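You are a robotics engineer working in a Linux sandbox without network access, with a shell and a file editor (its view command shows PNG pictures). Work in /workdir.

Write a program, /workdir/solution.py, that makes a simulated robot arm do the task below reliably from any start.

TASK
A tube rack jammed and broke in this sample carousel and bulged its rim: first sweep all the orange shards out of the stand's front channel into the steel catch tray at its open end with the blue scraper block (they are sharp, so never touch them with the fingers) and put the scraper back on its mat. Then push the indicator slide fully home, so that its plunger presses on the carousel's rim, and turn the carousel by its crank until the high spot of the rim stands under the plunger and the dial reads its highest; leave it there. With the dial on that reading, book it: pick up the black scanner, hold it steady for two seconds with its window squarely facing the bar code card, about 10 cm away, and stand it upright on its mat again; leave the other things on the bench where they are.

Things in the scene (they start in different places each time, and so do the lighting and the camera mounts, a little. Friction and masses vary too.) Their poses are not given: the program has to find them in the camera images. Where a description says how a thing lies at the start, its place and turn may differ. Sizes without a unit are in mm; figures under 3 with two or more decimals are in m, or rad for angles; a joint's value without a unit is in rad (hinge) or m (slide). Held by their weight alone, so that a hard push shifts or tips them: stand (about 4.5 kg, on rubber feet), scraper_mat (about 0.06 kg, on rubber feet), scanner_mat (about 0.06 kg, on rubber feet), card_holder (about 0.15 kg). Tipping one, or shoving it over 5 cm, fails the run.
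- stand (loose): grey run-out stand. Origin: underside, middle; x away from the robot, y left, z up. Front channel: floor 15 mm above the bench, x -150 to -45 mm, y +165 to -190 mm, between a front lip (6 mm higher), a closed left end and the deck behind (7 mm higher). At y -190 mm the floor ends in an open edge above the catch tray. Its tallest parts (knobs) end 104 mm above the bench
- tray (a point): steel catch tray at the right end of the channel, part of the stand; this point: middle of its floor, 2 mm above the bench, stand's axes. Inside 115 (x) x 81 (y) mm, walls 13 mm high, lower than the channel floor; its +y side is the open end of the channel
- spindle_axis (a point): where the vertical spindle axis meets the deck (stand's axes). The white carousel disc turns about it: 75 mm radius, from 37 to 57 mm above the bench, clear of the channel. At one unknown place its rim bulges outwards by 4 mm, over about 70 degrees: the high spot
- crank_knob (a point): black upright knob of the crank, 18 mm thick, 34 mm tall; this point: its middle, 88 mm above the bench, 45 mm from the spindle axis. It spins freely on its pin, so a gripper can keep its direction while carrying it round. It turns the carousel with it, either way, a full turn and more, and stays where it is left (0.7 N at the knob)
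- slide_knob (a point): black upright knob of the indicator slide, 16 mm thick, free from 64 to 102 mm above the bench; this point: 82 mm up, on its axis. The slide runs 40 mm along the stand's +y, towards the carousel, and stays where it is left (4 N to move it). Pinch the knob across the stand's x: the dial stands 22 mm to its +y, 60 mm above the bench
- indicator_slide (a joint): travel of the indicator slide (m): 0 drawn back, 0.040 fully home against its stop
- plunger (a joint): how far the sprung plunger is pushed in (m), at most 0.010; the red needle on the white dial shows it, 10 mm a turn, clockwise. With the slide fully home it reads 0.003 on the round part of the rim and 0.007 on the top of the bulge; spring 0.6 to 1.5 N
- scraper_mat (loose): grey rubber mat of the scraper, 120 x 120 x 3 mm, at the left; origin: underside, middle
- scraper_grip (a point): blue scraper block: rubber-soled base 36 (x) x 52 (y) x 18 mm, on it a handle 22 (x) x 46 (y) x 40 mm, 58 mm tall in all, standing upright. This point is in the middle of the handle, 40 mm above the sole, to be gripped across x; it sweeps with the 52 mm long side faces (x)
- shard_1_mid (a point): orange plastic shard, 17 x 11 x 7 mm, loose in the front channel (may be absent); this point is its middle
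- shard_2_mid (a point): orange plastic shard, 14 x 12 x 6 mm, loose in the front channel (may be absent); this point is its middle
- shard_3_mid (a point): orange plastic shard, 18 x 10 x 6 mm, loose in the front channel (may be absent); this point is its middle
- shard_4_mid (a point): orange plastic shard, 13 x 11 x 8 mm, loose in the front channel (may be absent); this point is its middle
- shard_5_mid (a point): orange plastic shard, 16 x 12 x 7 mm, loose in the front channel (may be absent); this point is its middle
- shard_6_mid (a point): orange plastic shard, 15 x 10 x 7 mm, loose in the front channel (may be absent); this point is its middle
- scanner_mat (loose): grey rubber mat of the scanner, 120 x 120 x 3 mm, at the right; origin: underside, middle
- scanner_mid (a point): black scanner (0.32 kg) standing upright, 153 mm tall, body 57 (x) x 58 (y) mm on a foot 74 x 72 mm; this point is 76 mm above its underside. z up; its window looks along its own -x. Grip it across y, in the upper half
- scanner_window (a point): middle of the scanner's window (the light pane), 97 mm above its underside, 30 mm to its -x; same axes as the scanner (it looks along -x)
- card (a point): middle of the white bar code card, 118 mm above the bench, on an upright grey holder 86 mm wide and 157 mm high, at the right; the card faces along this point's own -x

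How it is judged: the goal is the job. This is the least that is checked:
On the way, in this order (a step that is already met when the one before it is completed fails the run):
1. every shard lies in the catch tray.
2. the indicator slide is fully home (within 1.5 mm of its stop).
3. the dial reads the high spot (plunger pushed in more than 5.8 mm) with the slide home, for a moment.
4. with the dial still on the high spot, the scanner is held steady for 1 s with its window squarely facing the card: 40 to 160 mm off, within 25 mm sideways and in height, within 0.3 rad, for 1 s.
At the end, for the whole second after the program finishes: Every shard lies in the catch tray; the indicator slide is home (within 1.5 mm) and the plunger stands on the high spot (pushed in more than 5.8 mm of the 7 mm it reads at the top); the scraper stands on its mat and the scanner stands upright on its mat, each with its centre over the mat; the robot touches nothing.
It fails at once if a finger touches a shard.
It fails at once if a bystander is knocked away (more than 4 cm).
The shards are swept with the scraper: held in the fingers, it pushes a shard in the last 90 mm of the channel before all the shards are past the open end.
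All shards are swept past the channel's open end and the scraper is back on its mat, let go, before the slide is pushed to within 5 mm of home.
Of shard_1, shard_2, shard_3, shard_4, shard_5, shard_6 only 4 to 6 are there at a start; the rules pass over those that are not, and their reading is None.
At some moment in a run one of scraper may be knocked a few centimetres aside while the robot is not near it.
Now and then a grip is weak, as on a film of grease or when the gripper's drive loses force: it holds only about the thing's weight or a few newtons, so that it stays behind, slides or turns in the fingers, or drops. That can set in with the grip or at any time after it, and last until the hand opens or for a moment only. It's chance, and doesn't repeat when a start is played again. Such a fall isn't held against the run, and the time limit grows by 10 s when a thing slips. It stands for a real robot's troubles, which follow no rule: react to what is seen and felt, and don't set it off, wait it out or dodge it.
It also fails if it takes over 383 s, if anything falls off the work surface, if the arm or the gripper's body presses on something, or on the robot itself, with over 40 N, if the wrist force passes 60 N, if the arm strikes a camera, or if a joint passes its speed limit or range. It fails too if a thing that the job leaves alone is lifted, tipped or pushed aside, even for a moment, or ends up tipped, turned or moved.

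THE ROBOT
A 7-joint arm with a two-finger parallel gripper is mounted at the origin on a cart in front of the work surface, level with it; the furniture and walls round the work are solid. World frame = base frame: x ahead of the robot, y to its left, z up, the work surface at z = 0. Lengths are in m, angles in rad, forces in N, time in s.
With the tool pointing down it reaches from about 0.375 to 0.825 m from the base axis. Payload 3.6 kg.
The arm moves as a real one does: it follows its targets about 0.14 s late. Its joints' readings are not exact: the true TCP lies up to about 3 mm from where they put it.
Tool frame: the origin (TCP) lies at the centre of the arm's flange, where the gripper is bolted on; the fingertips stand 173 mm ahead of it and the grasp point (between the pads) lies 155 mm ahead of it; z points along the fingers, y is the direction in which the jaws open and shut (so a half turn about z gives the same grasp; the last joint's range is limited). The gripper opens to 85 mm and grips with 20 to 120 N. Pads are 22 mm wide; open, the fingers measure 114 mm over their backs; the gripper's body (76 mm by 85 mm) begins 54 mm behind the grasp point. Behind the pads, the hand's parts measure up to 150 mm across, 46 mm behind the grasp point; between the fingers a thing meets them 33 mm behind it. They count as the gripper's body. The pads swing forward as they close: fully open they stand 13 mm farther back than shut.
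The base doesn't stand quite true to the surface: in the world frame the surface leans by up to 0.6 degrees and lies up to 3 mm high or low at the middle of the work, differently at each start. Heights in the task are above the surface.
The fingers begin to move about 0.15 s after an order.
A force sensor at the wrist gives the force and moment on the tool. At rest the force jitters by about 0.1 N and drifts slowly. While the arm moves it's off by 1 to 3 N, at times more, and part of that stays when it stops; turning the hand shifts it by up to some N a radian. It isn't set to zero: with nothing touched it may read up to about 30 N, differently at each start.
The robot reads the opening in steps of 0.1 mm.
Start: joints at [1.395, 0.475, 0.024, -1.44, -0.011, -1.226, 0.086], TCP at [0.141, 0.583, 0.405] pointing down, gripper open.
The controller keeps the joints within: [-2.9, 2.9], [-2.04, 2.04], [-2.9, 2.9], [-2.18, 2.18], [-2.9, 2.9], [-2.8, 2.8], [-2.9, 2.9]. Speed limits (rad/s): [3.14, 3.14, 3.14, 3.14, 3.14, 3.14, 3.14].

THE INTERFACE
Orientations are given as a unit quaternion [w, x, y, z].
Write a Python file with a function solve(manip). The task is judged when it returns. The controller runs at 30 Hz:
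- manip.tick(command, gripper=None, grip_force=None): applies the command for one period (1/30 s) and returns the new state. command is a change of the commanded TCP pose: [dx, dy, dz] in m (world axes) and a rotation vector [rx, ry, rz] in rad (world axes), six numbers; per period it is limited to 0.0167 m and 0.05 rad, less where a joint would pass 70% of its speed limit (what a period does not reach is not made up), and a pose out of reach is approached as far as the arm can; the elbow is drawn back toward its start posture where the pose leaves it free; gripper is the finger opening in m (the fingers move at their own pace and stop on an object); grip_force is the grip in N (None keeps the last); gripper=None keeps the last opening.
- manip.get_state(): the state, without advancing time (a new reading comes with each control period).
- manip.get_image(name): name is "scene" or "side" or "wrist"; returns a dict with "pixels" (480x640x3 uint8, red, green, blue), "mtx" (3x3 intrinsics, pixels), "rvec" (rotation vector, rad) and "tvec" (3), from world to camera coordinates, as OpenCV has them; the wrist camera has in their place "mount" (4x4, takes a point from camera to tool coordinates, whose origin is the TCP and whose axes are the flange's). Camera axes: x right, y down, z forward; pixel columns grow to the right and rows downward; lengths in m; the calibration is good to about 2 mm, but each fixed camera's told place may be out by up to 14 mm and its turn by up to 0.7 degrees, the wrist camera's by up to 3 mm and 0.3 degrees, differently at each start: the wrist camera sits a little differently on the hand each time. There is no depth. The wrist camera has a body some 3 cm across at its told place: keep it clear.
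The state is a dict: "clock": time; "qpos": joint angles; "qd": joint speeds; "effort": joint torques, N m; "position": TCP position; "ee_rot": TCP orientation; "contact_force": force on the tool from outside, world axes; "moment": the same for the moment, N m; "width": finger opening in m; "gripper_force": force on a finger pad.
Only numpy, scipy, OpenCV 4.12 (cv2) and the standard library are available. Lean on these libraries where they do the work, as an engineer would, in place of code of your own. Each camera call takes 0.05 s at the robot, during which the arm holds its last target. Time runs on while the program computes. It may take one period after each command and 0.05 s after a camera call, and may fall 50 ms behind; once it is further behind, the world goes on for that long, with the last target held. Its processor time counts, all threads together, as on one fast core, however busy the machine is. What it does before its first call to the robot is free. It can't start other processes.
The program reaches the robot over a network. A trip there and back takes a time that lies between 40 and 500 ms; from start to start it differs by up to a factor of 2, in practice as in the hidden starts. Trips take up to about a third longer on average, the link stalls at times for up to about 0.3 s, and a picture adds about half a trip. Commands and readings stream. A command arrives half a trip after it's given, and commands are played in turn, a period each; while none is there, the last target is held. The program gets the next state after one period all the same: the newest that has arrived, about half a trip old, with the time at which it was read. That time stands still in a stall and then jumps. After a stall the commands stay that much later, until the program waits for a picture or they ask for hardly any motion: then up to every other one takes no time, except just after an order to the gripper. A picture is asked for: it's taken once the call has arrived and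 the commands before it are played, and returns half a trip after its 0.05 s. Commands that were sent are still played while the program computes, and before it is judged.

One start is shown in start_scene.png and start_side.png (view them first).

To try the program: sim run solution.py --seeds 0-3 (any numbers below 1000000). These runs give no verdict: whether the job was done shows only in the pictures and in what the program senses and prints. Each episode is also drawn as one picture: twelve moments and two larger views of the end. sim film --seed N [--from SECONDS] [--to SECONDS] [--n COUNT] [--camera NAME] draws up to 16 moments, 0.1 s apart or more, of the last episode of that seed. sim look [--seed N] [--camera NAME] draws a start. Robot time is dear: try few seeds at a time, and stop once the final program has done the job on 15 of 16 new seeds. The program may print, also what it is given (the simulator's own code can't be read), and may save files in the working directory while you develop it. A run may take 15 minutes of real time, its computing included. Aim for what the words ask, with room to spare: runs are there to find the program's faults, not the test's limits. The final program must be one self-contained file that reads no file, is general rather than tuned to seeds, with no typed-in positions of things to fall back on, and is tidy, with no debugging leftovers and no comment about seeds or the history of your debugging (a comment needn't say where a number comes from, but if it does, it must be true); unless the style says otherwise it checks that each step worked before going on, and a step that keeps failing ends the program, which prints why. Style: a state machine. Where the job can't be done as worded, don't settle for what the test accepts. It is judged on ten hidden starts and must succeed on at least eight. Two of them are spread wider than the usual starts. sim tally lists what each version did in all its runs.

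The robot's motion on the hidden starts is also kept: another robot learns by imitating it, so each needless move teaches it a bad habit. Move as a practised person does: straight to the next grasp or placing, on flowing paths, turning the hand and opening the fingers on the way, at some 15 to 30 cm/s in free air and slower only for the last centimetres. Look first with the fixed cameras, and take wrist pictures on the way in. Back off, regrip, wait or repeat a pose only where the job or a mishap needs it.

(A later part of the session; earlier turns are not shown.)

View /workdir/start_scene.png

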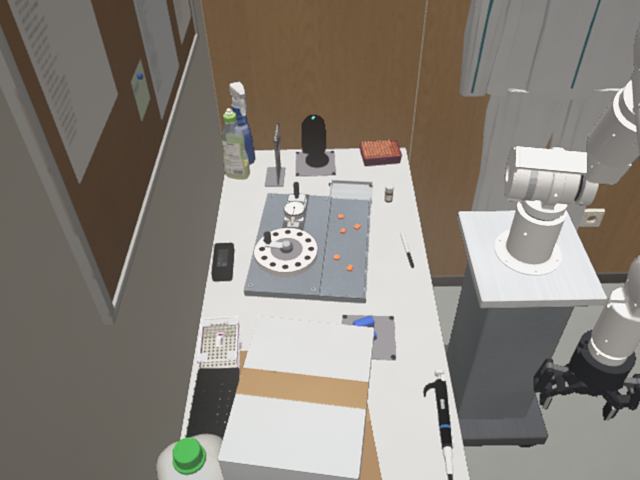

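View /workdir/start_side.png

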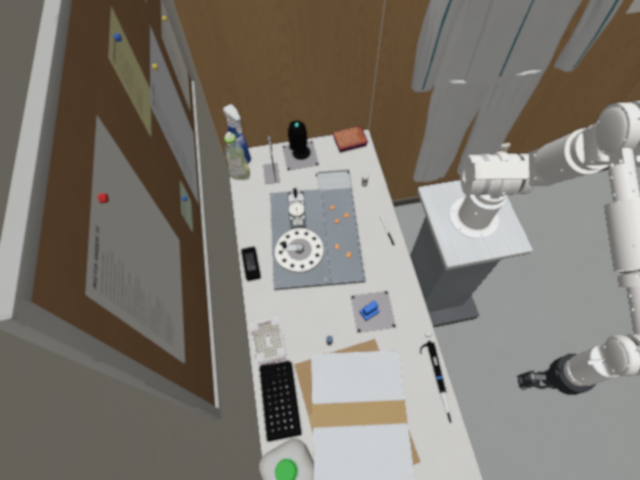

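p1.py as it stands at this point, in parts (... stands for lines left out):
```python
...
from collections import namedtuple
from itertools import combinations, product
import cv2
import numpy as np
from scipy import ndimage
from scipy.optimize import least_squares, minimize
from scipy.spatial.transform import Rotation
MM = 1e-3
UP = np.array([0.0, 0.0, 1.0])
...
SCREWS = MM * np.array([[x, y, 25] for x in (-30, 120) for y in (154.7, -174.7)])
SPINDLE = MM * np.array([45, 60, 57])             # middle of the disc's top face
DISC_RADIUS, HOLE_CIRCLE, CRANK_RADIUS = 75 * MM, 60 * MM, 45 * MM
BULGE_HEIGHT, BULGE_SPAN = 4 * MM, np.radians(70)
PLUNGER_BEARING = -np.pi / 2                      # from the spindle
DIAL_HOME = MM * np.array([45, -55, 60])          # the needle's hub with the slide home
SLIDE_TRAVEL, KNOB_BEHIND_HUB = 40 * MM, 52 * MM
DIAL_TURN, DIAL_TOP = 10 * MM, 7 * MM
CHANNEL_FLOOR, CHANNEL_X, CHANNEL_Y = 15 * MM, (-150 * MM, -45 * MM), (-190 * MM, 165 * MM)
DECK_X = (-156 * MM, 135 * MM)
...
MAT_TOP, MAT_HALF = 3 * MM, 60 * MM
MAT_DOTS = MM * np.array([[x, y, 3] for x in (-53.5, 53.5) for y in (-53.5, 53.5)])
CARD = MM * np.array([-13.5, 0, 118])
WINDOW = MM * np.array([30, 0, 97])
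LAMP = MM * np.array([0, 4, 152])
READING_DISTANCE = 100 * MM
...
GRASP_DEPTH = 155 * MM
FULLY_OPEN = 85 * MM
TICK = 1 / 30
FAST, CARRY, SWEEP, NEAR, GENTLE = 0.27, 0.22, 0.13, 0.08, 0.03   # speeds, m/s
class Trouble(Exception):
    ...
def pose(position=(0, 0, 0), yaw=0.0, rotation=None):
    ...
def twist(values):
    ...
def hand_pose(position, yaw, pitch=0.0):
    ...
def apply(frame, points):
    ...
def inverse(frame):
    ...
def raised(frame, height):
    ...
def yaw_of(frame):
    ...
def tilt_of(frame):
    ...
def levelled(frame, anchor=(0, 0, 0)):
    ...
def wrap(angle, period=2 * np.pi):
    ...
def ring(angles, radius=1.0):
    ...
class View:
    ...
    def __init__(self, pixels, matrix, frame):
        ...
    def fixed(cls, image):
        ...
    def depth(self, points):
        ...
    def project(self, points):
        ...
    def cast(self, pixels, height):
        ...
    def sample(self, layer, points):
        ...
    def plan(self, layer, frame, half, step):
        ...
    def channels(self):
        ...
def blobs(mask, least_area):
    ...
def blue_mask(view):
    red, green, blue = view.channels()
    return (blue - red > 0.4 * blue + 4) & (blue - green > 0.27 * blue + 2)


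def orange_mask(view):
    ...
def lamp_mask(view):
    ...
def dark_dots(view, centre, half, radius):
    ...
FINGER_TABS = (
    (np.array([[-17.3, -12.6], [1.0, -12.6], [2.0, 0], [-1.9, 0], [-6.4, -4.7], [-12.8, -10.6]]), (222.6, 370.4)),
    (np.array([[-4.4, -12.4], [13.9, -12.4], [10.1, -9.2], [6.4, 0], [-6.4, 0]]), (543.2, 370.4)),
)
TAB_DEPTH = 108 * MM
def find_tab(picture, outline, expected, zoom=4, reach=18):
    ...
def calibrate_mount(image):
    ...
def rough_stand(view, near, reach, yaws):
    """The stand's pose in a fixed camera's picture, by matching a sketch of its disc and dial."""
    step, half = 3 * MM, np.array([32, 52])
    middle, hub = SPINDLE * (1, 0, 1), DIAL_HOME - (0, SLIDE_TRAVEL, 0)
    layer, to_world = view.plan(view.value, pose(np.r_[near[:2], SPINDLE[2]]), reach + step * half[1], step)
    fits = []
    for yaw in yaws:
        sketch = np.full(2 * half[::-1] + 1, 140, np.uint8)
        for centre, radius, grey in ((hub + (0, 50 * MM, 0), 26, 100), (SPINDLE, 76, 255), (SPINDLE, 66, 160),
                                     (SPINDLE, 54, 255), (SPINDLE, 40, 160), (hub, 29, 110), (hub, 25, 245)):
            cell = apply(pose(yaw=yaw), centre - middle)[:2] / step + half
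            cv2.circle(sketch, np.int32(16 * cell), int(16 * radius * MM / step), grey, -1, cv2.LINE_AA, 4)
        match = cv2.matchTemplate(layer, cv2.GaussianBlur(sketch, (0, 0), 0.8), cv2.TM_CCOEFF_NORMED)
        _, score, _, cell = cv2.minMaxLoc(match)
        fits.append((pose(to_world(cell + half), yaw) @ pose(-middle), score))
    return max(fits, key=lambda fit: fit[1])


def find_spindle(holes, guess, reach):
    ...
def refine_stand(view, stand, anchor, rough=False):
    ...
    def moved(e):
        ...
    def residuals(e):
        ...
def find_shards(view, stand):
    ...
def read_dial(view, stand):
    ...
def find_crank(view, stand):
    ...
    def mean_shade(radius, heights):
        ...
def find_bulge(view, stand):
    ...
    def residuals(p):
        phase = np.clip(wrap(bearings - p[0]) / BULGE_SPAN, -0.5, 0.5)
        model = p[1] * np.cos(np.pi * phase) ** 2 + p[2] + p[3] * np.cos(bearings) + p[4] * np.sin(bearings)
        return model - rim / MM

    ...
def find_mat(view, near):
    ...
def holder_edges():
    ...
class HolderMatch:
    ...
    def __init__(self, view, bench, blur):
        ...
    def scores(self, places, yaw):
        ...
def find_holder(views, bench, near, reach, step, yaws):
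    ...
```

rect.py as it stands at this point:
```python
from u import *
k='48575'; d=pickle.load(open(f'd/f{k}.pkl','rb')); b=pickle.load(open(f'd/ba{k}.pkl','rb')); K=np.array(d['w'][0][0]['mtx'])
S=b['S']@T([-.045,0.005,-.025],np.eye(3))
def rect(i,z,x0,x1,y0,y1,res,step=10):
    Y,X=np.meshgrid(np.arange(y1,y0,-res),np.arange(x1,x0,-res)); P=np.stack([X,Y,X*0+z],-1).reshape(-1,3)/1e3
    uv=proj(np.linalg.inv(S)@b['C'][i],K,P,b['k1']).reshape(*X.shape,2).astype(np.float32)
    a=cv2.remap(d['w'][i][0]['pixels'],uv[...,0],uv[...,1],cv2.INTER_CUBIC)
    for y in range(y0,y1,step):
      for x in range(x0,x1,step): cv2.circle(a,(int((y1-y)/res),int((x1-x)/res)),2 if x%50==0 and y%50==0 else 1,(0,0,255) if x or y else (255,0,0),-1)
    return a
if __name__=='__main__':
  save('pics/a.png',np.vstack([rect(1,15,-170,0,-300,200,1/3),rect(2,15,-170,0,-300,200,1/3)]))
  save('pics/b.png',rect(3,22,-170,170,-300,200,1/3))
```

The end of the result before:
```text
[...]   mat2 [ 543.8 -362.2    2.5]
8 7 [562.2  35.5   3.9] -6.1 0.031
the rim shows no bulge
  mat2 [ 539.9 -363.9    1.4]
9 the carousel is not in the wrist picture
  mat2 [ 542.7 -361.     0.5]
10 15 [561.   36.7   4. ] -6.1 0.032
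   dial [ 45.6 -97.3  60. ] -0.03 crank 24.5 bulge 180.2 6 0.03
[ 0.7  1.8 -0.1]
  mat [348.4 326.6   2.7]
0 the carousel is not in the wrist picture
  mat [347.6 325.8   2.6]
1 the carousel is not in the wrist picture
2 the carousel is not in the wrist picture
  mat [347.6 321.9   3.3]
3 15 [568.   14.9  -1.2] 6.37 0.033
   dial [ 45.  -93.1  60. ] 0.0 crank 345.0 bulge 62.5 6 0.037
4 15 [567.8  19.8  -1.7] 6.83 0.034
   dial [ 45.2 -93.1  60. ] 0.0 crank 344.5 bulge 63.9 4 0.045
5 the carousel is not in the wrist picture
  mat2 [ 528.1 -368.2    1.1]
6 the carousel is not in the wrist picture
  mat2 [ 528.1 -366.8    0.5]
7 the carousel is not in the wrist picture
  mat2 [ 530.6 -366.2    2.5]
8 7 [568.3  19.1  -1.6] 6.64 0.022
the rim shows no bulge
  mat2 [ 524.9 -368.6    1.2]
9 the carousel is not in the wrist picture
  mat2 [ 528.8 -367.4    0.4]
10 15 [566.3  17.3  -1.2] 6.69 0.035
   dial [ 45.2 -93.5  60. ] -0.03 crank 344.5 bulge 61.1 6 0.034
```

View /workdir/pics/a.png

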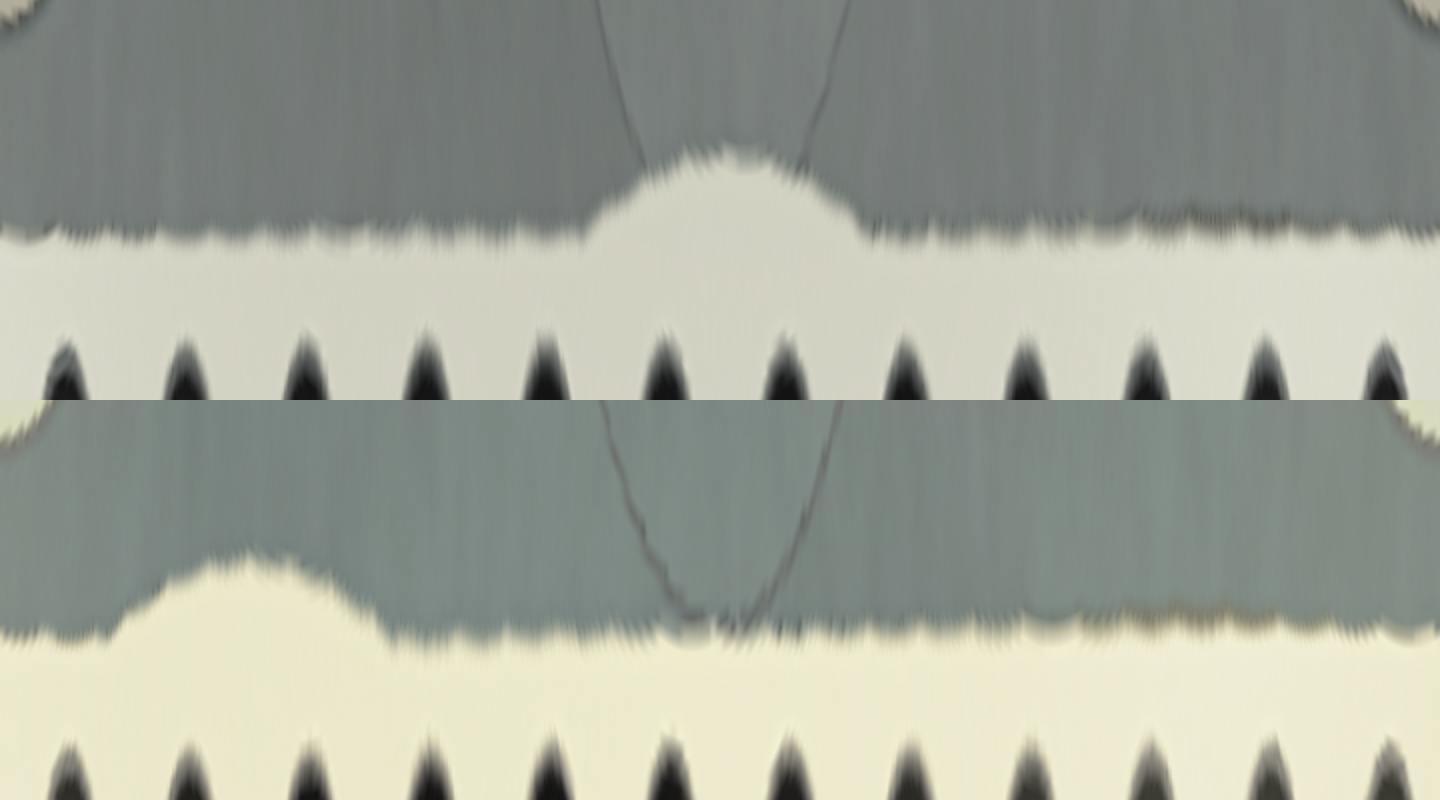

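```bash
cd /workdir; python3 - <<'E'
s=open('p1.py').read()
s=s.replace('''        phase = np.clip(wrap(bearings - p[0]) / BULGE_SPAN, -0.5, 0.5)
        model = p[1] * np.cos(np.pi * phase) ** 2 + p[2]''','''        bump = np.clip(1 - (2 * wrap(bearings - p[0]) / BULGE_SPAN) ** 2, 0, None)
        model = p[1] * bump + p[2]''')
s=s.replace('''    layer, to_world = view.plan(view.value, pose(np.r_[near[:2], SPINDLE[2]]), reach + step * half[1], step)
''','''    layer, to_world = view.plan(view.value, pose(np.r_[near[:2], SPINDLE[2]]), reach + step * half[1], step)
    layer = cv2.GaussianBlur(layer, (0, 0), 1.3)
''').replace("cv2.GaussianBlur(sketch, (0, 0), 0.8)","cv2.GaussianBlur(sketch, (0, 0), 1.5)")
s+='''

# ---------------------------------------------------------------- the scraper and the scanner

DIRECTIONS = ring(np.arange(40) * np.pi / 20)[:, :2]


def rounded_box(centre, half, radius):
    """A box with rounded edges, as the balls (x, y, z, radius) at its corners; given in mm."""
    corners = np.array(list(product((-1, 1), repeat=3))) * (np.array(half) - radius) + centre
    return MM * np.insert(corners, 3, radius, axis=1)


def scraper_patches(view):
    return blobs(cv2.morphologyEx(blue_mask(view).astype(np.uint8), cv2.MORPH_OPEN, np.ones((2, 2))), 40)


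def scanner_patches(view):
    """The dark patches that carry a cyan lamp."""
    lamps = lamp_mask(view)
    red, _, blue = view.channels()
    found = []
    for lamp in blobs(lamps, 4):
        u, v = lamp.mean(0).astype(int)
        reach = int(1.2 * np.ptp(lamp, axis=0).max()) + 3
        black = np.percentile(view.value[max(v - reach, 0):v + reach, max(u - reach, 0):u + reach], 35)
        if black > 90:
            continue
        mask = ((view.value < 1.35 * black + 12) & (red - blue < 0.25 * red + 5)).astype(np.uint8)
        mask |= cv2.dilate(lamps.astype(np.uint8), np.ones((7, 7)))
        mask = cv2.morphologyEx(mask, cv2.MORPH_OPEN, cv2.getStructuringElement(cv2.MORPH_ELLIPSE, (7, 7)))
        found += [b for b in blobs(mask, 150) if np.abs(b - (u, v)).sum(1).min() < 2]
    return found


# x runs along the pads when the thing is held; `grip` is the grasp point's height over its underside.
Tool = namedtuple("Tool", "name balls patches width opening grip force symmetry")
SCRAPER = Tool("scraper",
               np.vstack([rounded_box((0, 0, 10.5), (26, 18, 7.5), 2), rounded_box((0, 0, 38), (23, 11, 20), 4)]),
               scraper_patches, 22 * MM, 50 * MM, 42 * MM, 40, np.pi)
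SCANNER = Tool("scanner",
               np.vstack([rounded_box((0, 0, 83), (25.5, 28, 63), 13), rounded_box((25, 0, 88), (5, 24, 44), 1)]
                         + [MM * np.insert(ring(np.arange(24) * np.pi / 12, 35.5) + (-9, 0, z), 3, 0, axis=1)
                            for z in (0, 19)]),
               scanner_patches, 58 * MM, FULLY_OPEN, 128 * MM, 70, 2 * np.pi)


def outline(view, tool, frame):
    """How far a tool's picture would reach in each of the DIRECTIONS, in pixels."""
    centres = apply(frame, tool.balls[:, :3])
    radii = tool.balls[:, 3] * view.matrix[0, 0] / view.depth(centres)
    return (view.project(centres) @ DIRECTIONS.T + radii[:, None]).max(0)


def fit_outline(view, tool, patch, place, start, use=slice(None)):
    """Fit place(parameters), a tool's pose, to a patch's outline. Returns the pose and the misfit in m."""
    seen = (cv2.convexHull(patch.astype(np.int32))[:, 0] @ DIRECTIONS.T).max(0) + 0.4
    fit = least_squares(lambda p: (outline(view, tool, place(p)) - seen)[use], start, loss="soft_l1",
                        x_scale="jac", max_nfev=20)
    frame = place(fit.x)
    return frame, np.abs(fit.fun).mean() * view.depth(frame[:3, 3]) / view.matrix[0, 0]


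def find_upright(view, tool, near, reach, floor):
    """The pose and misfit of a tool that stands at height `floor` within reach of a point."""
    fits = [(None, np.inf)]
    middle = tool.balls[:, 2].max() / 2
    for patch in tool.patches(view):
        spot = view.cast(patch.mean(0), floor + middle)
        if np.hypot(*(spot - near)[:2]) < reach:
            fits += [fit_outline(view, tool, patch, lambda p: pose((p[0], p[1], floor), p[2]), np.r_[spot[:2], yaw])
                     for yaw in np.arange(0, tool.symmetry, np.pi / 2)]
    return min(fits, key=lambda fit: fit[1])


# ---------------------------------------------------------------- the arm

# One stretch of a path: its end pose, its top speed, and how widely the corner at its end is rounded.
Leg = namedtuple("Leg", "goal speed blend", defaults=(0.0,))


def plan_path(start, legs, acceleration=0.7, lever=0.22):
    """One pose per control period along the legs; a turn counts as the arc it makes at `lever`."""
    origin = Rotation.from_matrix(start[:3, :3])
    nodes = np.array([np.r_[p[:3, 3], lever * (Rotation.from_matrix(p[:3, :3]) * origin.inv()).as_rotvec()]
                      for p in [start] + [leg.goal for leg in legs]])
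    lengths = np.linalg.norm(np.diff(nodes, axis=0), axis=1) + 1e-9
    points, limits = [nodes[:1]], [[0.0]]
    for i, leg in enumerate(legs):
        heading = (nodes[i + 1] - nodes[i]) / lengths[i]
        left = np.linalg.norm(nodes[i + 1] - points[-1][-1])
        radius = min(leg.blend, left, lengths[i + 1] * 0.6) if i + 1 < len(legs) else 0.0
        entry = nodes[i + 1] - radius * heading
        points.append(np.linspace(points[-1][-1], entry, int(left / MM) + 4)[1:])
        limits.append(np.full(len(points[-1]), leg.speed))
        if radius > 0:
            onward = (nodes[i + 2] - nodes[i + 1]) / lengths[i + 1]
            share = np.linspace(0, 1, int(2 * radius / MM) + 4)[1:, None]
            points.append((1 - share) ** 2 * entry + 2 * share * (1 - share) * nodes[i + 1]
                          + share ** 2 * (nodes[i + 1] + radius * onward))
            bend = np.linalg.norm(onward - heading) + 1e-9
            limits.append(np.minimum(leg.speed + share[:, 0] * (legs[i + 1].speed - leg.speed),
                                     np.sqrt(1.5 * acceleration * radius / bend)))
    points, limits = np.vstack(points), np.concatenate(limits)
    limits[-1] = 0.0
    steps = np.linalg.norm(np.diff(points, axis=0), axis=1) + 1e-9
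    gain = 2 * acceleration * np.r_[0, np.cumsum(steps)]
    speeds = np.sqrt(np.minimum(np.minimum.accumulate(limits ** 2 - gain) + gain,
                                np.minimum.accumulate((limits ** 2 + gain)[::-1])[::-1] - gain).clip(0))
    times = np.r_[0, np.cumsum(2 * steps / (speeds[1:] + speeds[:-1] + 1e-6))]
    ticks = np.arange(-2 * TICK, times[-1] + 4 * TICK, TICK)
    track = np.array([np.interp(ticks, times, axis) for axis in points.T]).T
    track = ndimage.convolve1d(track, np.hanning(9) / np.hanning(9).sum(), axis=0, mode="nearest")
    turns = Rotation.from_rotvec(track[:, 3:] / lever) * origin
    return [pose(position, rotation=turn) for position, turn in zip(track[:, :3], turns)]


class Arm:
    """Moves the grasp point along smooth paths, works the fingers and takes pictures."""

    TO_FLANGE = pose((0, 0, -GRASP_DEPTH))

    def __init__(self, manip):
        self.manip = manip
        self.state = manip.get_state()
        self.target = self.measured()
        self.mount = calibrate_mount(manip.get_image("wrist"))
        self.looks = 0

    def measured(self):
        turn = Rotation.from_quat(self.state["ee_rot"], scalar_first=True)
        return pose(self.state["position"], rotation=turn) @ inverse(self.TO_FLANGE)

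    @property
    def force(self):
        return np.asarray(self.state["contact_force"])

    @property
    def width(self):
        return self.state["width"]

    def step(self, goal, opening=None, grip=None):
        shift = (goal @ self.TO_FLANGE - self.target @ self.TO_FLANGE)[:3, 3]
        turn = Rotation.from_matrix(goal[:3, :3] @ self.target[:3, :3].T).as_rotvec()
        self.state = self.manip.tick(np.r_[shift, turn], gripper=opening, grip_force=grip)
        self.target = goal

    def hold(self, seconds):
        for _ in range(round(seconds / TICK)):
            self.step(self.target)

    def move(self, *legs, opening=None, holding=None, give=None, limit=28.0):
        """Follow the legs, setting the fingers' opening on the way.

        Stops if the hand meets more than `limit`, or loses the thing of width `holding`.
        `give` turns the force felt since the start into a sidestep for each period."""
        rest, offset = self.force, np.zeros(3)
        for goal in plan_path(self.target, legs):
            felt = self.force - rest
            if np.linalg.norm(felt) > limit:
                self.move(Leg(pose(3 * MM * felt / np.linalg.norm(felt)) @ self.measured(), NEAR), limit=np.inf)
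                raise Trouble(f"the hand met {np.linalg.norm(felt):.0f} N")
            if holding and self.width < holding - 8 * MM:
                self.brake()
                raise Trouble("the grip was lost")
            if give:
                offset += give(felt)
            self.previous = self.target
            self.step(pose(offset) @ goal, opening)
            opening = None

    def brake(self):
        stride = self.target[:3, 3] - self.previous[:3, 3]
        for share in np.linspace(0.85, 0, 6):
            self.step(pose(share * stride) @ self.target)

    def close(self, width, grip):
        """Shut the fingers on a thing of this width."""
        self.step(self.target, 0.0, grip)
        opened, widths = self.width, []
        for _ in range(round(2.5 / TICK)):
            self.step(self.target)
            widths.append(self.width)
            if len(widths) > 3 and widths[-1] < opened - 3 * MM and self.state["gripper_force"] > 0.5 * grip \\
                    and np.ptp(widths[-3:]) < 0.3 * MM:
                break
        if abs(self.width - width) > 5 * MM:
            raise Trouble(f"the fingers shut to {self.width / MM:.0f} mm, not {width / MM:.0f} mm")

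    def release(self, opening):
        """Open the fingers; what is sent next is played after they have let go."""
        self.step(self.target, opening)
        self.hold(0.3)

    def look(self, free=True):
        """A wrist picture. In free air the pause also squares the target with the arm's readings."""
        self.hold(4 * TICK)
        image = self.manip.get_image("wrist")
        self.state = self.manip.get_state()
        hand = self.measured()
        if free:
            self.looks += 1
            error = np.r_[(hand - self.target)[:3, 3], Rotation.from_matrix(hand[:3, :3] @ self.target[:3, :3].T).as_rotvec()]
            error *= 1.0 if np.linalg.norm(error[:3]) > 5 * MM else max(1 / self.looks, 0.25)
            self.target = pose(self.target[:3, 3] + error[:3],
                               rotation=Rotation.from_rotvec(error[3:]) * Rotation.from_matrix(self.target[:3, :3]))
        return View(image["pixels"], image["mtx"], hand @ self.TO_FLANGE @ self.mount)
'''
open('p1.py','w').write(s)
E
cat > p2.py <<'E'


# ---------------------------------------------------------------- the job

class Job:
    """The state machine. Each state does one step, checks it and returns the next state."""

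    def __init__(self, manip):
        self.manip = manip
        self.arm = Arm(manip)
        self.lead_in = []

    def run(self):
        state = self.survey
        while state:
            print(state.__name__, self.arm.state['clock'])
            state = state()

    def go(self, *legs, **options):
        """Move, flowing out of whatever retreat the last step left to be done."""
        legs, self.lead_in = self.lead_in + list(legs), []
        self.arm.move(*legs, **options)

    def on_stand(self, point, turn=0.0, pitch=0.0):
        return hand_pose(apply(self.stand, point), yaw_of(self.stand) + turn, pitch)

    def fixed_view(self, name):
        view = View.fixed(self.manip.get_image(name))
        view.frame = pose(apply(self.stand, SPINDLE) - self.spindle_seen_by[name]) @ view.frame
        return view

    def survey(self):
        views = {name: View.fixed(self.manip.get_image(name)) for name in ("side", "scene")}
        self.stand, score = rough_stand(views["side"], np.array([0.6, 0]), 0.25, np.radians(np.arange(-30, 31, 2.5)))
        if score < 0.4:
            raise Trouble("the stand is not in the side picture")
        other, _ = rough_stand(views["scene"], apply(self.stand, SPINDLE * (1, 0, 1)), 0.05, [yaw_of(self.stand)])
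        self.spindle_seen_by = {"side": apply(self.stand, SPINDLE), "scene": apply(other, SPINDLE)}
        views["scene"].frame = pose((self.stand - other)[:3, 3]) @ views["scene"].frame
        self.scraper, m1 = find_upright(views["side"], SCRAPER, apply(self.stand, (-0.1, 0.35, 0)), 0.3, MAT_TOP)
        self.scanner, m2 = find_upright(views["side"], SCANNER, apply(self.stand, (0, -0.4, 0)), 0.3, MAT_TOP)
        self.holder, sc = find_holder(views.values(), 0, apply(self.stand, (0.12, -0.29, 0)), 0.12, 6 * MM, np.radians(np.arange(-40, 41, 10)))
        print(self.stand[:3,3],self.scraper[:3,3],m1,self.scanner[:3,3],m2,self.holder[:3,3],sc)
        return self.glance

    def glance(self):
        where = self.scraper[:3, 3] + (-0.01, 0.0, 0.27)
        sight = apply(self.stand, (0, 0.03, 0)) - where
        self.go(Leg(hand_pose(where, 0.5 * np.arctan2(sight[1], sight[0]) + 0.3, 0.0) @ twist([0, 0, 0, 0, 0, 0]), FAST)) if 0 else None
        turn = Rotation.from_euler("xyz", [np.pi - 0.3, -0.35, 0.0])
        self.go(Leg(pose(where, rotation=turn), FAST), opening=SCRAPER.opening)
        view = self.arm.look()
        self.stand, n = refine_stand(view, self.stand, MM * np.array([-100, 0, 15]), rough=True)
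        self.shards = find_shards(view, self.stand)
        print(n, self.stand[:3,3], yaw_of(self.stand), self.shards)
        return self.fetch_scraper

    def fetch_scraper(self):
        yaw = wrap(yaw_of(self.scraper), np.pi)
        self.go(Leg(hand_pose(self.scraper[:3, 3], yaw) @ pose((-0.015, 0, -0.135)), FAST))
        view = self.arm.look()
        self.scraper_mat = find_mat(view, self.scraper[:3, 3])
        self.scraper, m = find_upright(view, SCRAPER, self.scraper[:3, 3], 0.1, self.scraper_mat[2, 3] + MAT_TOP)
        print(self.scraper_mat[:3,3], self.scraper[:3,3], m)
        grasp = hand_pose(apply(self.scraper, SCRAPER.grip * UP), wrap(yaw_of(self.scraper), np.pi))
        self.go(Leg(raised(grasp, 0.05), FAST, 0.02), Leg(raised(grasp, 0.012), 0.15), Leg(grasp, NEAR))
        self.arm.close(SCRAPER.width, SCRAPER.force)
        self.lead_in = [Leg(raised(grasp, 0.04), 0.15, 0.02)]
        self.lanes = [-0.118, -0.077]
        return self.sweep

    def sweep(self):
        lane = self.lanes.pop(0)
        start = min(self.shards[self.shards[:, 0] > lane - 0.04, 1].max() + 0.04, 0.14)
        at = lambda y, gap: self.on_stand((lane, y, CHANNEL_FLOOR + gap + SCRAPER.grip))
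        self.go(Leg(at(start, 0.018), CARRY), holding=SCRAPER.width)
        view = self.arm.look()
        old = self.stand
        self.stand, n = refine_stand(view, self.stand, np.array([lane, start, CHANNEL_FLOOR]))
        print(n, (self.stand-old)[:3,3], yaw_of(self.stand))
        def touch(y):
            self.arm.hold(.5); f0=self.arm.force; k=0
            while self.arm.force[2]-f0[2]<3 and k<150: self.arm.step(raised(self.arm.target,-0.0001)); k+=1
            print('touch',y,(apply(inverse(self.stand),self.arm.measured()[:3,3])[2]-CHANNEL_FLOOR-SCRAPER.grip)/MM, 3-k*.1)
            for i in range(5): self.arm.hold(.2); print('   ',self.arm.force-f0)
            self.go(Leg(at(y, 0.0015), NEAR))
        self.go(Leg(at(start, 0.003), NEAR)); touch(start)
        self.go(Leg(at(-0.182, 0.0015), SWEEP), holding=SCRAPER.width)
        self.go(Leg(at(-0.15, 0.003), NEAR)); touch(-.15)
        self.lead_in = [Leg(at(-0.14, 0.018), NEAR, 0.01)]
        if self.lanes: return self.sweep
        self.go(Leg(at(-0.13, 0.025), NEAR))
        view = self.arm.look()
        print('left', find_shards(self.fixed_view("scene"), self.stand))
        return self.return_scraper

    def return_scraper(self):
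        down = hand_pose(apply(self.scraper_mat, (MAT_TOP + SCRAPER.grip) * UP), yaw_of(self.arm.target))
        self.go(Leg(raised(down, 0.04), CARRY, 0.03), Leg(raised(down, 0.012), NEAR), holding=SCRAPER.width)
        view = self.arm.look()
        self.go(Leg(down, GENTLE))
        self.arm.release(SCRAPER.opening)
        self.lead_in = [Leg(raised(down, 0.10), FAST, 0.05)]
        return self.inspect

    def inspect(self):
        self.go(Leg(self.on_stand((-0.06, -0.04, 0.27), 0, 0.1), FAST))
        view = self.arm.look()
        self.stand, n = refine_stand(view, self.stand, DIAL_HOME, rough=True)
        self.hub, reading = read_dial(view, self.stand)
        print(n, self.stand[:3,3], self.hub, reading, find_shards(view, self.stand))
        return self.push_slide

    def push_slide(self):
        knob = lambda y, z=0.086: self.on_stand((DIAL_HOME[0], y - KNOB_BEHIND_HUB, z), np.pi / 2)
        self.go(Leg(knob(self.hub[1], 0.165), FAST), opening=0.04)
        view = self.arm.look()
        old = self.stand
        self.stand, n = refine_stand(view, self.stand, self.hub)
        self.hub, reading = read_dial(view, self.stand)
        print(n, (self.stand-old)[:3,3], self.hub, reading)
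        self.go(Leg(knob(self.hub[1], 0.125), FAST, 0.02), Leg(knob(self.hub[1], 0.098), 0.15), Leg(knob(self.hub[1]), NEAR))
        self.arm.close(0.016, 30)
        self.go(Leg(knob(DIAL_HOME[1] - 0.005), NEAR), Leg(knob(DIAL_HOME[1] + 0.003), 0.02))
        view = self.arm.look(free=False)
        print(read_dial(view, self.stand))
        self.arm.release(0.04)
        self.lead_in = [Leg(knob(DIAL_HOME[1], 0.14), FAST, 0.02)]
        return self.turn_crank

    def turn_crank(self):
        self.go(Leg(self.on_stand((0.045, 0.0, 0.185), np.pi / 2), FAST))
        view = self.arm.look()
        self.stand, n = refine_stand(view, self.stand, SPINDLE)
        crank, bulge = find_crank(view, self.stand), find_bulge(view, self.stand)
        turn = wrap(PLUNGER_BEARING - bulge)
        print(n, np.degrees([crank, bulge, turn]))
        knob = lambda b, z=0.093: self.on_stand(SPINDLE * (1, 1, 0) + ring(b, CRANK_RADIUS) + z * UP, np.pi / 2)
        self.go(Leg(knob(crank, 0.135), FAST, 0.02), Leg(knob(crank, 0.105), 0.15), Leg(knob(crank), NEAR))
        self.arm.close(0.018, 20)
        self.go(*[Leg(knob(b), 0.08, 0.01) for b in np.linspace(crank, crank + turn, int(abs(turn) / 0.15) + 2)[1:]])
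        self.arm.hold(0.15)
        self.arm.release(0.04)
        self.lead_in = [Leg(knob(crank + turn, 0.15), FAST, 0.025)]
        return self.read

    def read(self):
        middle = (apply(self.stand, DIAL_HOME) + self.holder[:3, 3]) / 2
        self.go(Leg(hand_pose((middle[0] - 0.1, middle[1], 0.29), 0, 0.35), FAST), opening=FULLY_OPEN)
        view = self.arm.look()
        self.stand, n = refine_stand(view, self.stand, DIAL_HOME)
        print(n, read_dial(view, self.stand))
        old = self.holder
        self.holder, sc = find_holder([view], self.stand[2, 3], self.holder[:3, 3], 0.036, 4 * MM, yaw_of(self.holder) + np.radians([-10, -5, 0, 5, 10]))
        print((self.holder-old)[:3,3], yaw_of(old), yaw_of(self.holder), sc)
        return self.fetch_scanner

    def fetch_scanner(self):
        self.go(Leg(hand_pose(self.scanner[:3, 3], 0) @ pose((-0.03, 0, -0.235)), FAST))
        view = self.arm.look()
        self.scanner_mat = find_mat(view, self.scanner[:3, 3])
        if self.scanner_mat is None: print('nomat'); self.scanner_mat=raised(self.scanner,-MAT_TOP)
        self.scanner, m = find_upright(view, SCANNER, self.scanner[:3, 3], 0.1, self.scanner_mat[2, 3] + MAT_TOP)
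        print(self.scanner_mat[:3,3], self.scanner[:3,3], yaw_of(self.scanner), m)
        grasp = hand_pose(apply(self.scanner, SCANNER.grip * UP), wrap(yaw_of(self.scanner), np.pi))
        self.go(Leg(raised(grasp, 0.055), FAST, 0.02), Leg(raised(grasp, 0.012), 0.15), Leg(grasp, NEAR))
        self.arm.close(SCANNER.width, SCANNER.force)
        held = inverse(grasp) @ self.scanner
        facing = self.holder @ pose(CARD - WINDOW - (READING_DISTANCE, 0, -0.011)) @ inverse(held)
        self.go(Leg(raised(grasp, 0.03), 0.15, 0.015), Leg(facing, CARRY), holding=SCANNER.width)
        view = self.arm.look()
        self.arm.hold(1.6)
        down = pose(apply(self.scanner_mat, MAT_TOP * UP), yaw_of(self.holder)) @ inverse(held)
        self.go(Leg(raised(down, 0.03), CARRY, 0.015), Leg(raised(down, 0.01), NEAR), holding=SCANNER.width)
        view = self.arm.look()
        self.go(Leg(down, GENTLE))
        self.arm.release(FULLY_OPEN)
        self.go(Leg(raised(down, 0.06), FAST, 0.02), Leg(down @ pose((-0.03, 0, -0.11)), FAST))
        view = self.arm.look()
        self.fixed_view('side')


def solve(manip):
    Job(manip).run()
E
cat > rec.py <<'E'


_solve = solve
def solve(manip):
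    import pickle, traceback, sys
    np.set_printoptions(precision=4, suppress=True, linewidth=170)
    log = {'img': [], 'tick': []}
    class M:
        def tick(s, c, gripper=None, grip_force=None):
            st = manip.tick(c, gripper=gripper, grip_force=grip_force); log['tick'].append((np.array(c), gripper, st)); return st
        def get_state(s): return manip.get_state()
        def get_image(s, n):
            im = manip.get_image(n); log['img'].append((n, im, manip.get_state(), len(log['tick']))); return im
    try: _solve(M())
    except Exception: traceback.print_exc(file=sys.stdout)
    key = '%05d' % (abs([i for i in log['img'] if i[0] == 'scene'][0][1]['tvec'][0]) * 1e5); print('key', key)
    pickle.dump(log, open('d/r%s.pkl' % key, 'wb'))
E
cat >> u.py <<'E'
def sheet(key,out='pics/a.png',sel=None,s=.625,cols=4):
    L=pickle.load(open(f'd/r{key}.pkl','rb')); t=[cv2.putText(cv2.resize(im['pixels'],None,fx=s,fy=s,interpolation=cv2.INTER_AREA),f"{i} {st['clock']:.1f}",(0,20),0,.6,(255,0,0),2) for i,(n,im,st,k) in enumerate(L['img']) if (i>2 if sel is None else i in sel)]
    t+=[t[0]*0]*(-len(t)%cols); save(out,np.vstack([np.hstack(t[i:i+cols]) for i in range(0,len(t),cols)]))
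E
cat > t3.py <<'E'
import glob,time,pickle
exec(open('p1.py').read()+open('p2.py').read())
np.set_printoptions(precision=3,suppress=True,linewidth=170)
for f in sorted(glob.glob('d/g*.pkl')):
    d=pickle.load(open(f,'rb'))
    class M:
        get_state=lambda s:d['s']
        get_image=lambda s,n:d[n]
    t=time.process_time(); j=Job(M())
    try: j.survey()
    except Exception as e: print(f,repr(e))
    print('    ',time.process_time()-t,[round(yaw_of(x),2) for x in (j.scraper,j.scanner) if x is not None])
E
python3 t3.py
```

```text
[0.555 0.048 0.   ] [0.336 0.359 0.003] 0.002458912593826859 [ 0.544 -0.36   0.003] 0.002156900585627942 [ 0.644 -0.215  0.   ] 0.7798755314494561
     0.4256208640000001 [np.float64(0.27), np.float64(0.76)]
[0.564 0.028 0.   ] [0.333 0.313 0.003] 0.005553004845592689 [ 0.5   -0.351  0.003] 0.001668002417714154 [ 0.641 -0.264  0.   ] 0.6893474283015655
     0.602712256 [np.float64(0.18), np.float64(0.73)]
[ 0.555 -0.005  0.   ] [0.399 0.266 0.003] 0.003054259309988194 [ 0.568 -0.38   0.003] 0.002406198936592689 [ 0.698 -0.267  0.   ] 0.7713167072781811
     0.4184938599999999 [np.float64(0.45), np.float64(0.91)]
[ 0.567 -0.007 -0.   ] [0.357 0.326 0.003] 0.0032793637977256663 [ 0.524 -0.395  0.003] 0.0020540468680076912 [ 0.68  -0.308  0.   ] 0.7071295608189172
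     0.4279123989999998 [np.float64(-0.43), np.float64(-0.24)]
[0.558 0.035 0.   ] [0.372 0.32  0.003] 0.0030787928714392106 [ 0.603 -0.379  0.003] 0.0020715638939521187 [ 0.729 -0.254  0.   ] 0.742165799339962
     0.4249319140000001 [np.float64(0.4), np.float64(0.91)]
[ 0.552  0.025 -0.   ] [0.347 0.296 0.003] 0.002829963599319723 [ 0.548 -0.332  0.003] 0.0023834878867978124 [ 0.71  -0.253  0.   ] 0.7910597357445084
     0.43370660500000024 [np.float64(-0.13), np.float64(0.77)]
[0.573 0.033 0.   ] [0.35  0.29  0.003] 0.0034241932190363536 [ 0.495 -0.345  0.003] 0.002064038268974828 [ 0.707 -0.253  0.   ] 0.7913909181417766
     0.4225203760000005 [np.float64(0.02), np.float64(0.56)]
[ 0.561 -0.021  0.   ] [0.436 0.249 0.003] 0.003915110792473289 [ 0.586 -0.344  0.003] 0.0016256984074779677 [ 0.731 -0.275  0.   ] 0.7320661989380042
     0.4222250290000007 [np.float64(0.12), np.float64(0.93)]
[ 0.552 -0.     0.   ] [0.411 0.284 0.003] 0.0030746287330822796 [ 0.61  -0.324  0.003] 0.002770011785599453 [ 0.732 -0.189  0.   ] 0.7517630363335647
     0.46177698300000003 [np.float64(0.49), np.float64(1.14)]
[0.528 0.054 0.   ] [0.329 0.312 0.003] 0.003862091975867281 [ 0.527 -0.342  0.003] 0.00287823875405846 [ 0.724 -0.211  0.   ] 0.6871039320049079
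     0.45537464299999986 [np.float64(0.25), np.float64(1.05)]
[0.546 0.021 0.   ] [0.341 0.356 0.003] 0.0034654020924615135 [ 0.522 -0.37   0.003] 0.0023292098337482775 [ 0.663 -0.283  0.   ] 0.7216279088967359
     0.4270478440000005 [np.float64(2.47), np.float64(0.89)]
[0.555 0.03  0.   ] [0.432 0.272 0.003] 0.0037133319314553675 [ 0.532 -0.34   0.003] 0.0013941245562172147 [ 0.66  -0.234  0.   ] 0.7718329366188051
     0.45576110699999983 [np.float64(-0.2), np.float64(0.4)]
[ 0.555 -0.014  0.   ] [0.407 0.278 0.003] 0.0058063216054486996 [ 0.529 -0.371  0.003] 0.001661242465310305 [ 0.711 -0.283  0.   ] 0.6885777656452043
     0.45370904199999984 [np.float64(0.43), np.float64(0.55)]
[0.537 0.064 0.   ] [0.332 0.321 0.003] 0.0034616653539748187 [ 0.553 -0.363  0.003] 0.0025996908632036774 [ 0.692 -0.248  0.   ] 0.8040543189882521
     1.078723396 [np.float64(0.03), np.float64(0.93)]
[0.555 0.039 0.   ] [0.357 0.293 0.003] 0.00411976178549368 [ 0.56  -0.34   0.003] 0.0024037407684446674 [ 0.701 -0.24   0.   ] 0.7603507209836715
     0.5580487069999993 [np.float64(-0.44), np.float64(0.45)]
[ 0.555 -0.009  0.   ] [0.346 0.291 0.003] 0.004806427143328126 [ 0.537 -0.366  0.003] 0.0022499842787514 [ 0.687 -0.264  0.   ] 0.7492388820878528
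     0.49790427199999954 [np.float64(-0.27), np.float64(0.54)]
d/g52372.pkl TypeError("'NoneType' object is not subscriptable")
     0.4472493800000006 [np.float64(0.74)]
[ 0.558 -0.01   0.   ] [0.383 0.253 0.003] 0.0029290336730203345 [ 0.575 -0.408  0.003] 0.002667822670842549 [ 0.69  -0.339  0.   ] 0.7735521360173759
     0.46754056600000027 [np.float64(-0.4), np.float64(-0.13)]
[ 0.558 -0.01  -0.   ] [0.395 0.317 0.003] 0.004805001810126187 [ 0.599 -0.37   0.003] 0.002258829186820043 [ 0.721 -0.311  0.   ] 0.737319210325166
     0.4713640140000006 [np.float64(-0.15), np.float64(0.96)]
d/g54179.pkl TypeError("'NoneType' object is not subscriptable")
     0.43429074899999875 [np.float64(0.71)]
[0.546 0.002 0.   ] [0.366 0.284 0.003] 0.0034645662296658706 [ 0.514 -0.38   0.003] 0.0026013670986240836 [ 0.686 -0.304  0.   ] 0.7805121277846527
     0.46593486599999956 [np.float64(-0.07), np.float64(1.07)]
[ 0.573  0.046 -0.   ] [0.396 0.323 0.003] 0.002826027026379646 [ 0.593 -0.329  0.003] 0.0023768759907048615 [ 0.698 -0.293  0.   ] 0.7286336086199054
     0.4700765210000011 [np.float64(-0.38), np.float64(0.94)]
[ 0.561  0.037 -0.   ] [0.33  0.344 0.003] 0.0038334249280913874 [ 0.494 -0.373  0.003] 0.0024048397939585614 [ 0.703 -0.244  0.   ] 0.7437835137940978
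     0.44049167300000036 [np.float64(0.31), np.float64(0.93)]
[ 0.561  0.017 -0.   ] [0.343 0.311 0.003] 0.0031482022167421205 [ 0.529 -0.36   0.003] 0.0023274052722088343 [ 0.681 -0.285  0.   ] 0.7690106141213855
     0.4575275560000005 [np.float64(0.37), np.float64(0.88)]
```

```bash
cd /workdir; python3 - <<'E'
s=open('p1.py').read()
s=s.replace("(blue - red > 0.4 * blue + 4) & (blue - green > 0.27 * blue + 2)","(blue - red > 0.2 * blue + 11) & (blue - green > 0.12 * blue + 8)")
open('p1.py','w').write(s)
E
cat > t4.py <<'E'
import glob,time,pickle
exec(open('p1.py').read())
t=[]
for f in sorted(glob.glob('d/g*.pkl')):
    d=pickle.load(open(f,'rb')); r=[]
    for c,sl in (('side',np.s_[120:350,250:420]),('scene',np.s_[100:330,270:400])):
        v=View.fixed(d[c]); a=v.pixels.copy(); a[blue_mask(v)]=(0,255,0); a[orange_mask(v)]=(255,0,255); a[lamp_mask(v)]=(255,255,0); r.append(a[sl])
    t.append(np.hstack(r))
cv2.imwrite('pics/a.png',np.vstack([np.hstack(t[i:i+6]) for i in range(0,24,6)])[...,::-1])
E
python3 t4.py; python3 t3.py | grep -c Error; cat p1.py p2.py rec.py > dev.py; sim run dev.py --seeds 0-1
```

View /workdir/pics/a.png

```text
0
seed 0: ran (73.35 s, 0.48 s of it while the program computed)
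  peaks (forces smoothed over 0.04 s; joint_speed as a share of its limit): {'wrist_N': 22.0, 'joint_speed': 0.39}
  printed:
    survey 0.0
    [0.5554 0.0479 0.    ] [0.3361 0.3587 0.003 ] 0.0007878075915313681 [ 0.5441 -0.3602  0.003 ] 0.002156900585627942 [ 0.6444 -0.215   0.    ] 0.7800936508899832
    glance 0.0
    10 [0.5642 0.0353 0.0032] -0.11180829445513762 [[-0.0612 -0.1137  0.019 ]
     [-0.0821 -0.0531  0.019 ]
     [-0.0984  0.0417  0.019 ]
     [-0.1088  0.0722  0.019 ]
     [-0.1115 -0.0783  0.019 ]
     [-0.1289  0.0036  0.019 ]]
    fetch_scraper 4.025
    [0.3509 0.3469 0.0043] [0.3453 0.3477 0.0073] 0.0006726711892736973
    sweep 7.5167
    3 [-0.0001  0.0009  0.0005] -0.10872942949255619
    touch 0.11222636398110225 -0.7556612337042065 -2.1000000000000005
        [-0.0941  0.4591  9.9247]
        [-1.2739  0.4851 15.794 ]
        [-2.1531  0.3802 19.1249]
        [-2.2086  0.4887 18.8996]
        [-2.0079  0.2636 18.7805]
    touch -0.15 -2.083050137082702 -3.0
        [ 0.9875  0.0036 11.208 ]
        [ 0.5843  0.6134 14.6615]
        [ 0.7232  0.495  14.6855]
        [ 0.6486  0.6133 14.6398]
        [ 0.6426  0.5153 14.7461]
    sweep 21.275
    4 [-0.0001 -0.0017 -0.0003] -0.11184424087066536
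    touch 0.11222636398110225 -0.5408120891589387 -1.6000000000000005
        [0.3278 0.0303 9.3506]
        [-0.2986  0.1264 13.3401]
        [-0.8468 -0.0791 14.75  ]
        [-0.8817 -0.1599 15.1167]
        [-1.4051 -0.0819 16.8125]
    touch -0.15 -1.853539068626571 -2.8000000000000007
        [ 0.5025  1.4321 10.0533]
        [ 0.9249  1.4074 13.2082]
        [ 0.6797  1.5506 13.3168]
        [ 1.0678  1.3967 13.4597]
        [ 1.1198  1.4859 13.4224]
    left [[-0.1337 -0.1835  0.019 ]]
    return_scraper 36.05
    inspect 40.7917
    14 [0.5631 0.0355 0.0025] [ 0.0449 -0.0962  0.06  ] 0.0 []
    push_slide 43.8083
    2 [-0.0007  0.0014 -0.0009] [ 0.0451 -0.0964  0.06  ] -2.7777777777777464e-05
    (array([ 0.0456, -0.0665,  0.06  ]), np.float64(0.002805555555555555))
    turn_crank 50.0
    12 [ 25.     181.4415  88.5585]
    read 55.65
    15 (array([ 0.045 , -0.0652,  0.06  ]), np.float64(0.006638888888888889))
    [ 0.0071 -0.0181  0.0024] -0.315823205496893 -0.2928042572546059 0.8266748356796366
    fetch_scanner 58.775
    [ 0.5409 -0.3625  0.0009] [ 0.5524 -0.3788  0.0039] 0.12319471509124341 0.0008582467782604956
    key 48575
seed 1: ran (19.01 s, 0.27 s of it while the program computed)
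  peaks (forces smoothed over 0.04 s; joint_speed as a share of its limit): {'wrist_N': 35.32, 'joint_speed': 0.41}
  printed:
    survey 0.0
    [ 0.5612  0.0171 -0.    ] [0.3433 0.3104 0.003 ] 0.001644444342866976 [ 0.5292 -0.3598  0.003 ] 0.0023274052722088343 [ 0.6813 -0.2841  0.    ] 0.7700648046964873
    glance 0.0
    10 [0.5688 0.019  0.0017] 0.11569183186741924 [[-0.0872 -0.1273  0.019 ]
     [-0.0776  0.03    0.019 ]
     [-0.0876 -0.0383  0.019 ]
     [-0.0987 -0.0712  0.019 ]
     [-0.1184 -0.0131  0.019 ]
     [-0.1207  0.0723  0.019 ]]
    fetch_scraper 4.6167
    [0.3471 0.3285 0.001 ] [0.3463 0.3121 0.004 ] 0.0008997104456948853
    sweep 8.325
    2 [ 0.0002 -0.0013 -0.0008] 0.11485925356813591
    touch 0.11225253690273915 -0.5471496765051056 -1.8000000000000007
        [-2.7517  0.2341 11.9464]
        [-4.2739  0.3581 18.7035]
        [-5.054   0.8454 21.5035]
        [-5.7126  0.6695 24.0264]
        [-6.4433  0.7234 26.1772]
    Traceback (most recent call last):
      File "/workdir/dev.py", line 853, in solve
        try: _solve(M())
             ~~~~~~^^^^^
      File "/workdir/dev.py", line 839, in solve
        Job(manip).run()
        ~~~~~~~~~~~~~~^^
      File "/workdir/dev.py", line 672, in run
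        state = state()
      File "/workdir/dev.py", line 743, in sweep
        self.go(Leg(at(-0.182, 0.0015), SWEEP), holding=SCRAPER.width)
        ~~~~~~~^^^^^^^^^^^^^^^^^^^^^^^^^^^^^^^^^^^^^^^^^^^^^^^^^^^^^^^
      File "/workdir/dev.py", line 677, in go
        self.arm.move(*legs, **options)
        ~~~~~~~~~~~~~^^^^^^^^^^^^^^^^^^
      File "/workdir/dev.py", line 610, in move
        raise Trouble(f"the hand met {np.linalg.norm(felt):.0f} N")
    program.Trouble: the hand met 29 N
    key 54743
seed 0 drawn, picture: /workdir/pics/film_36_0.png
seed 1 drawn, picture: /workdir/pics/film_36_1.png
2 run
```

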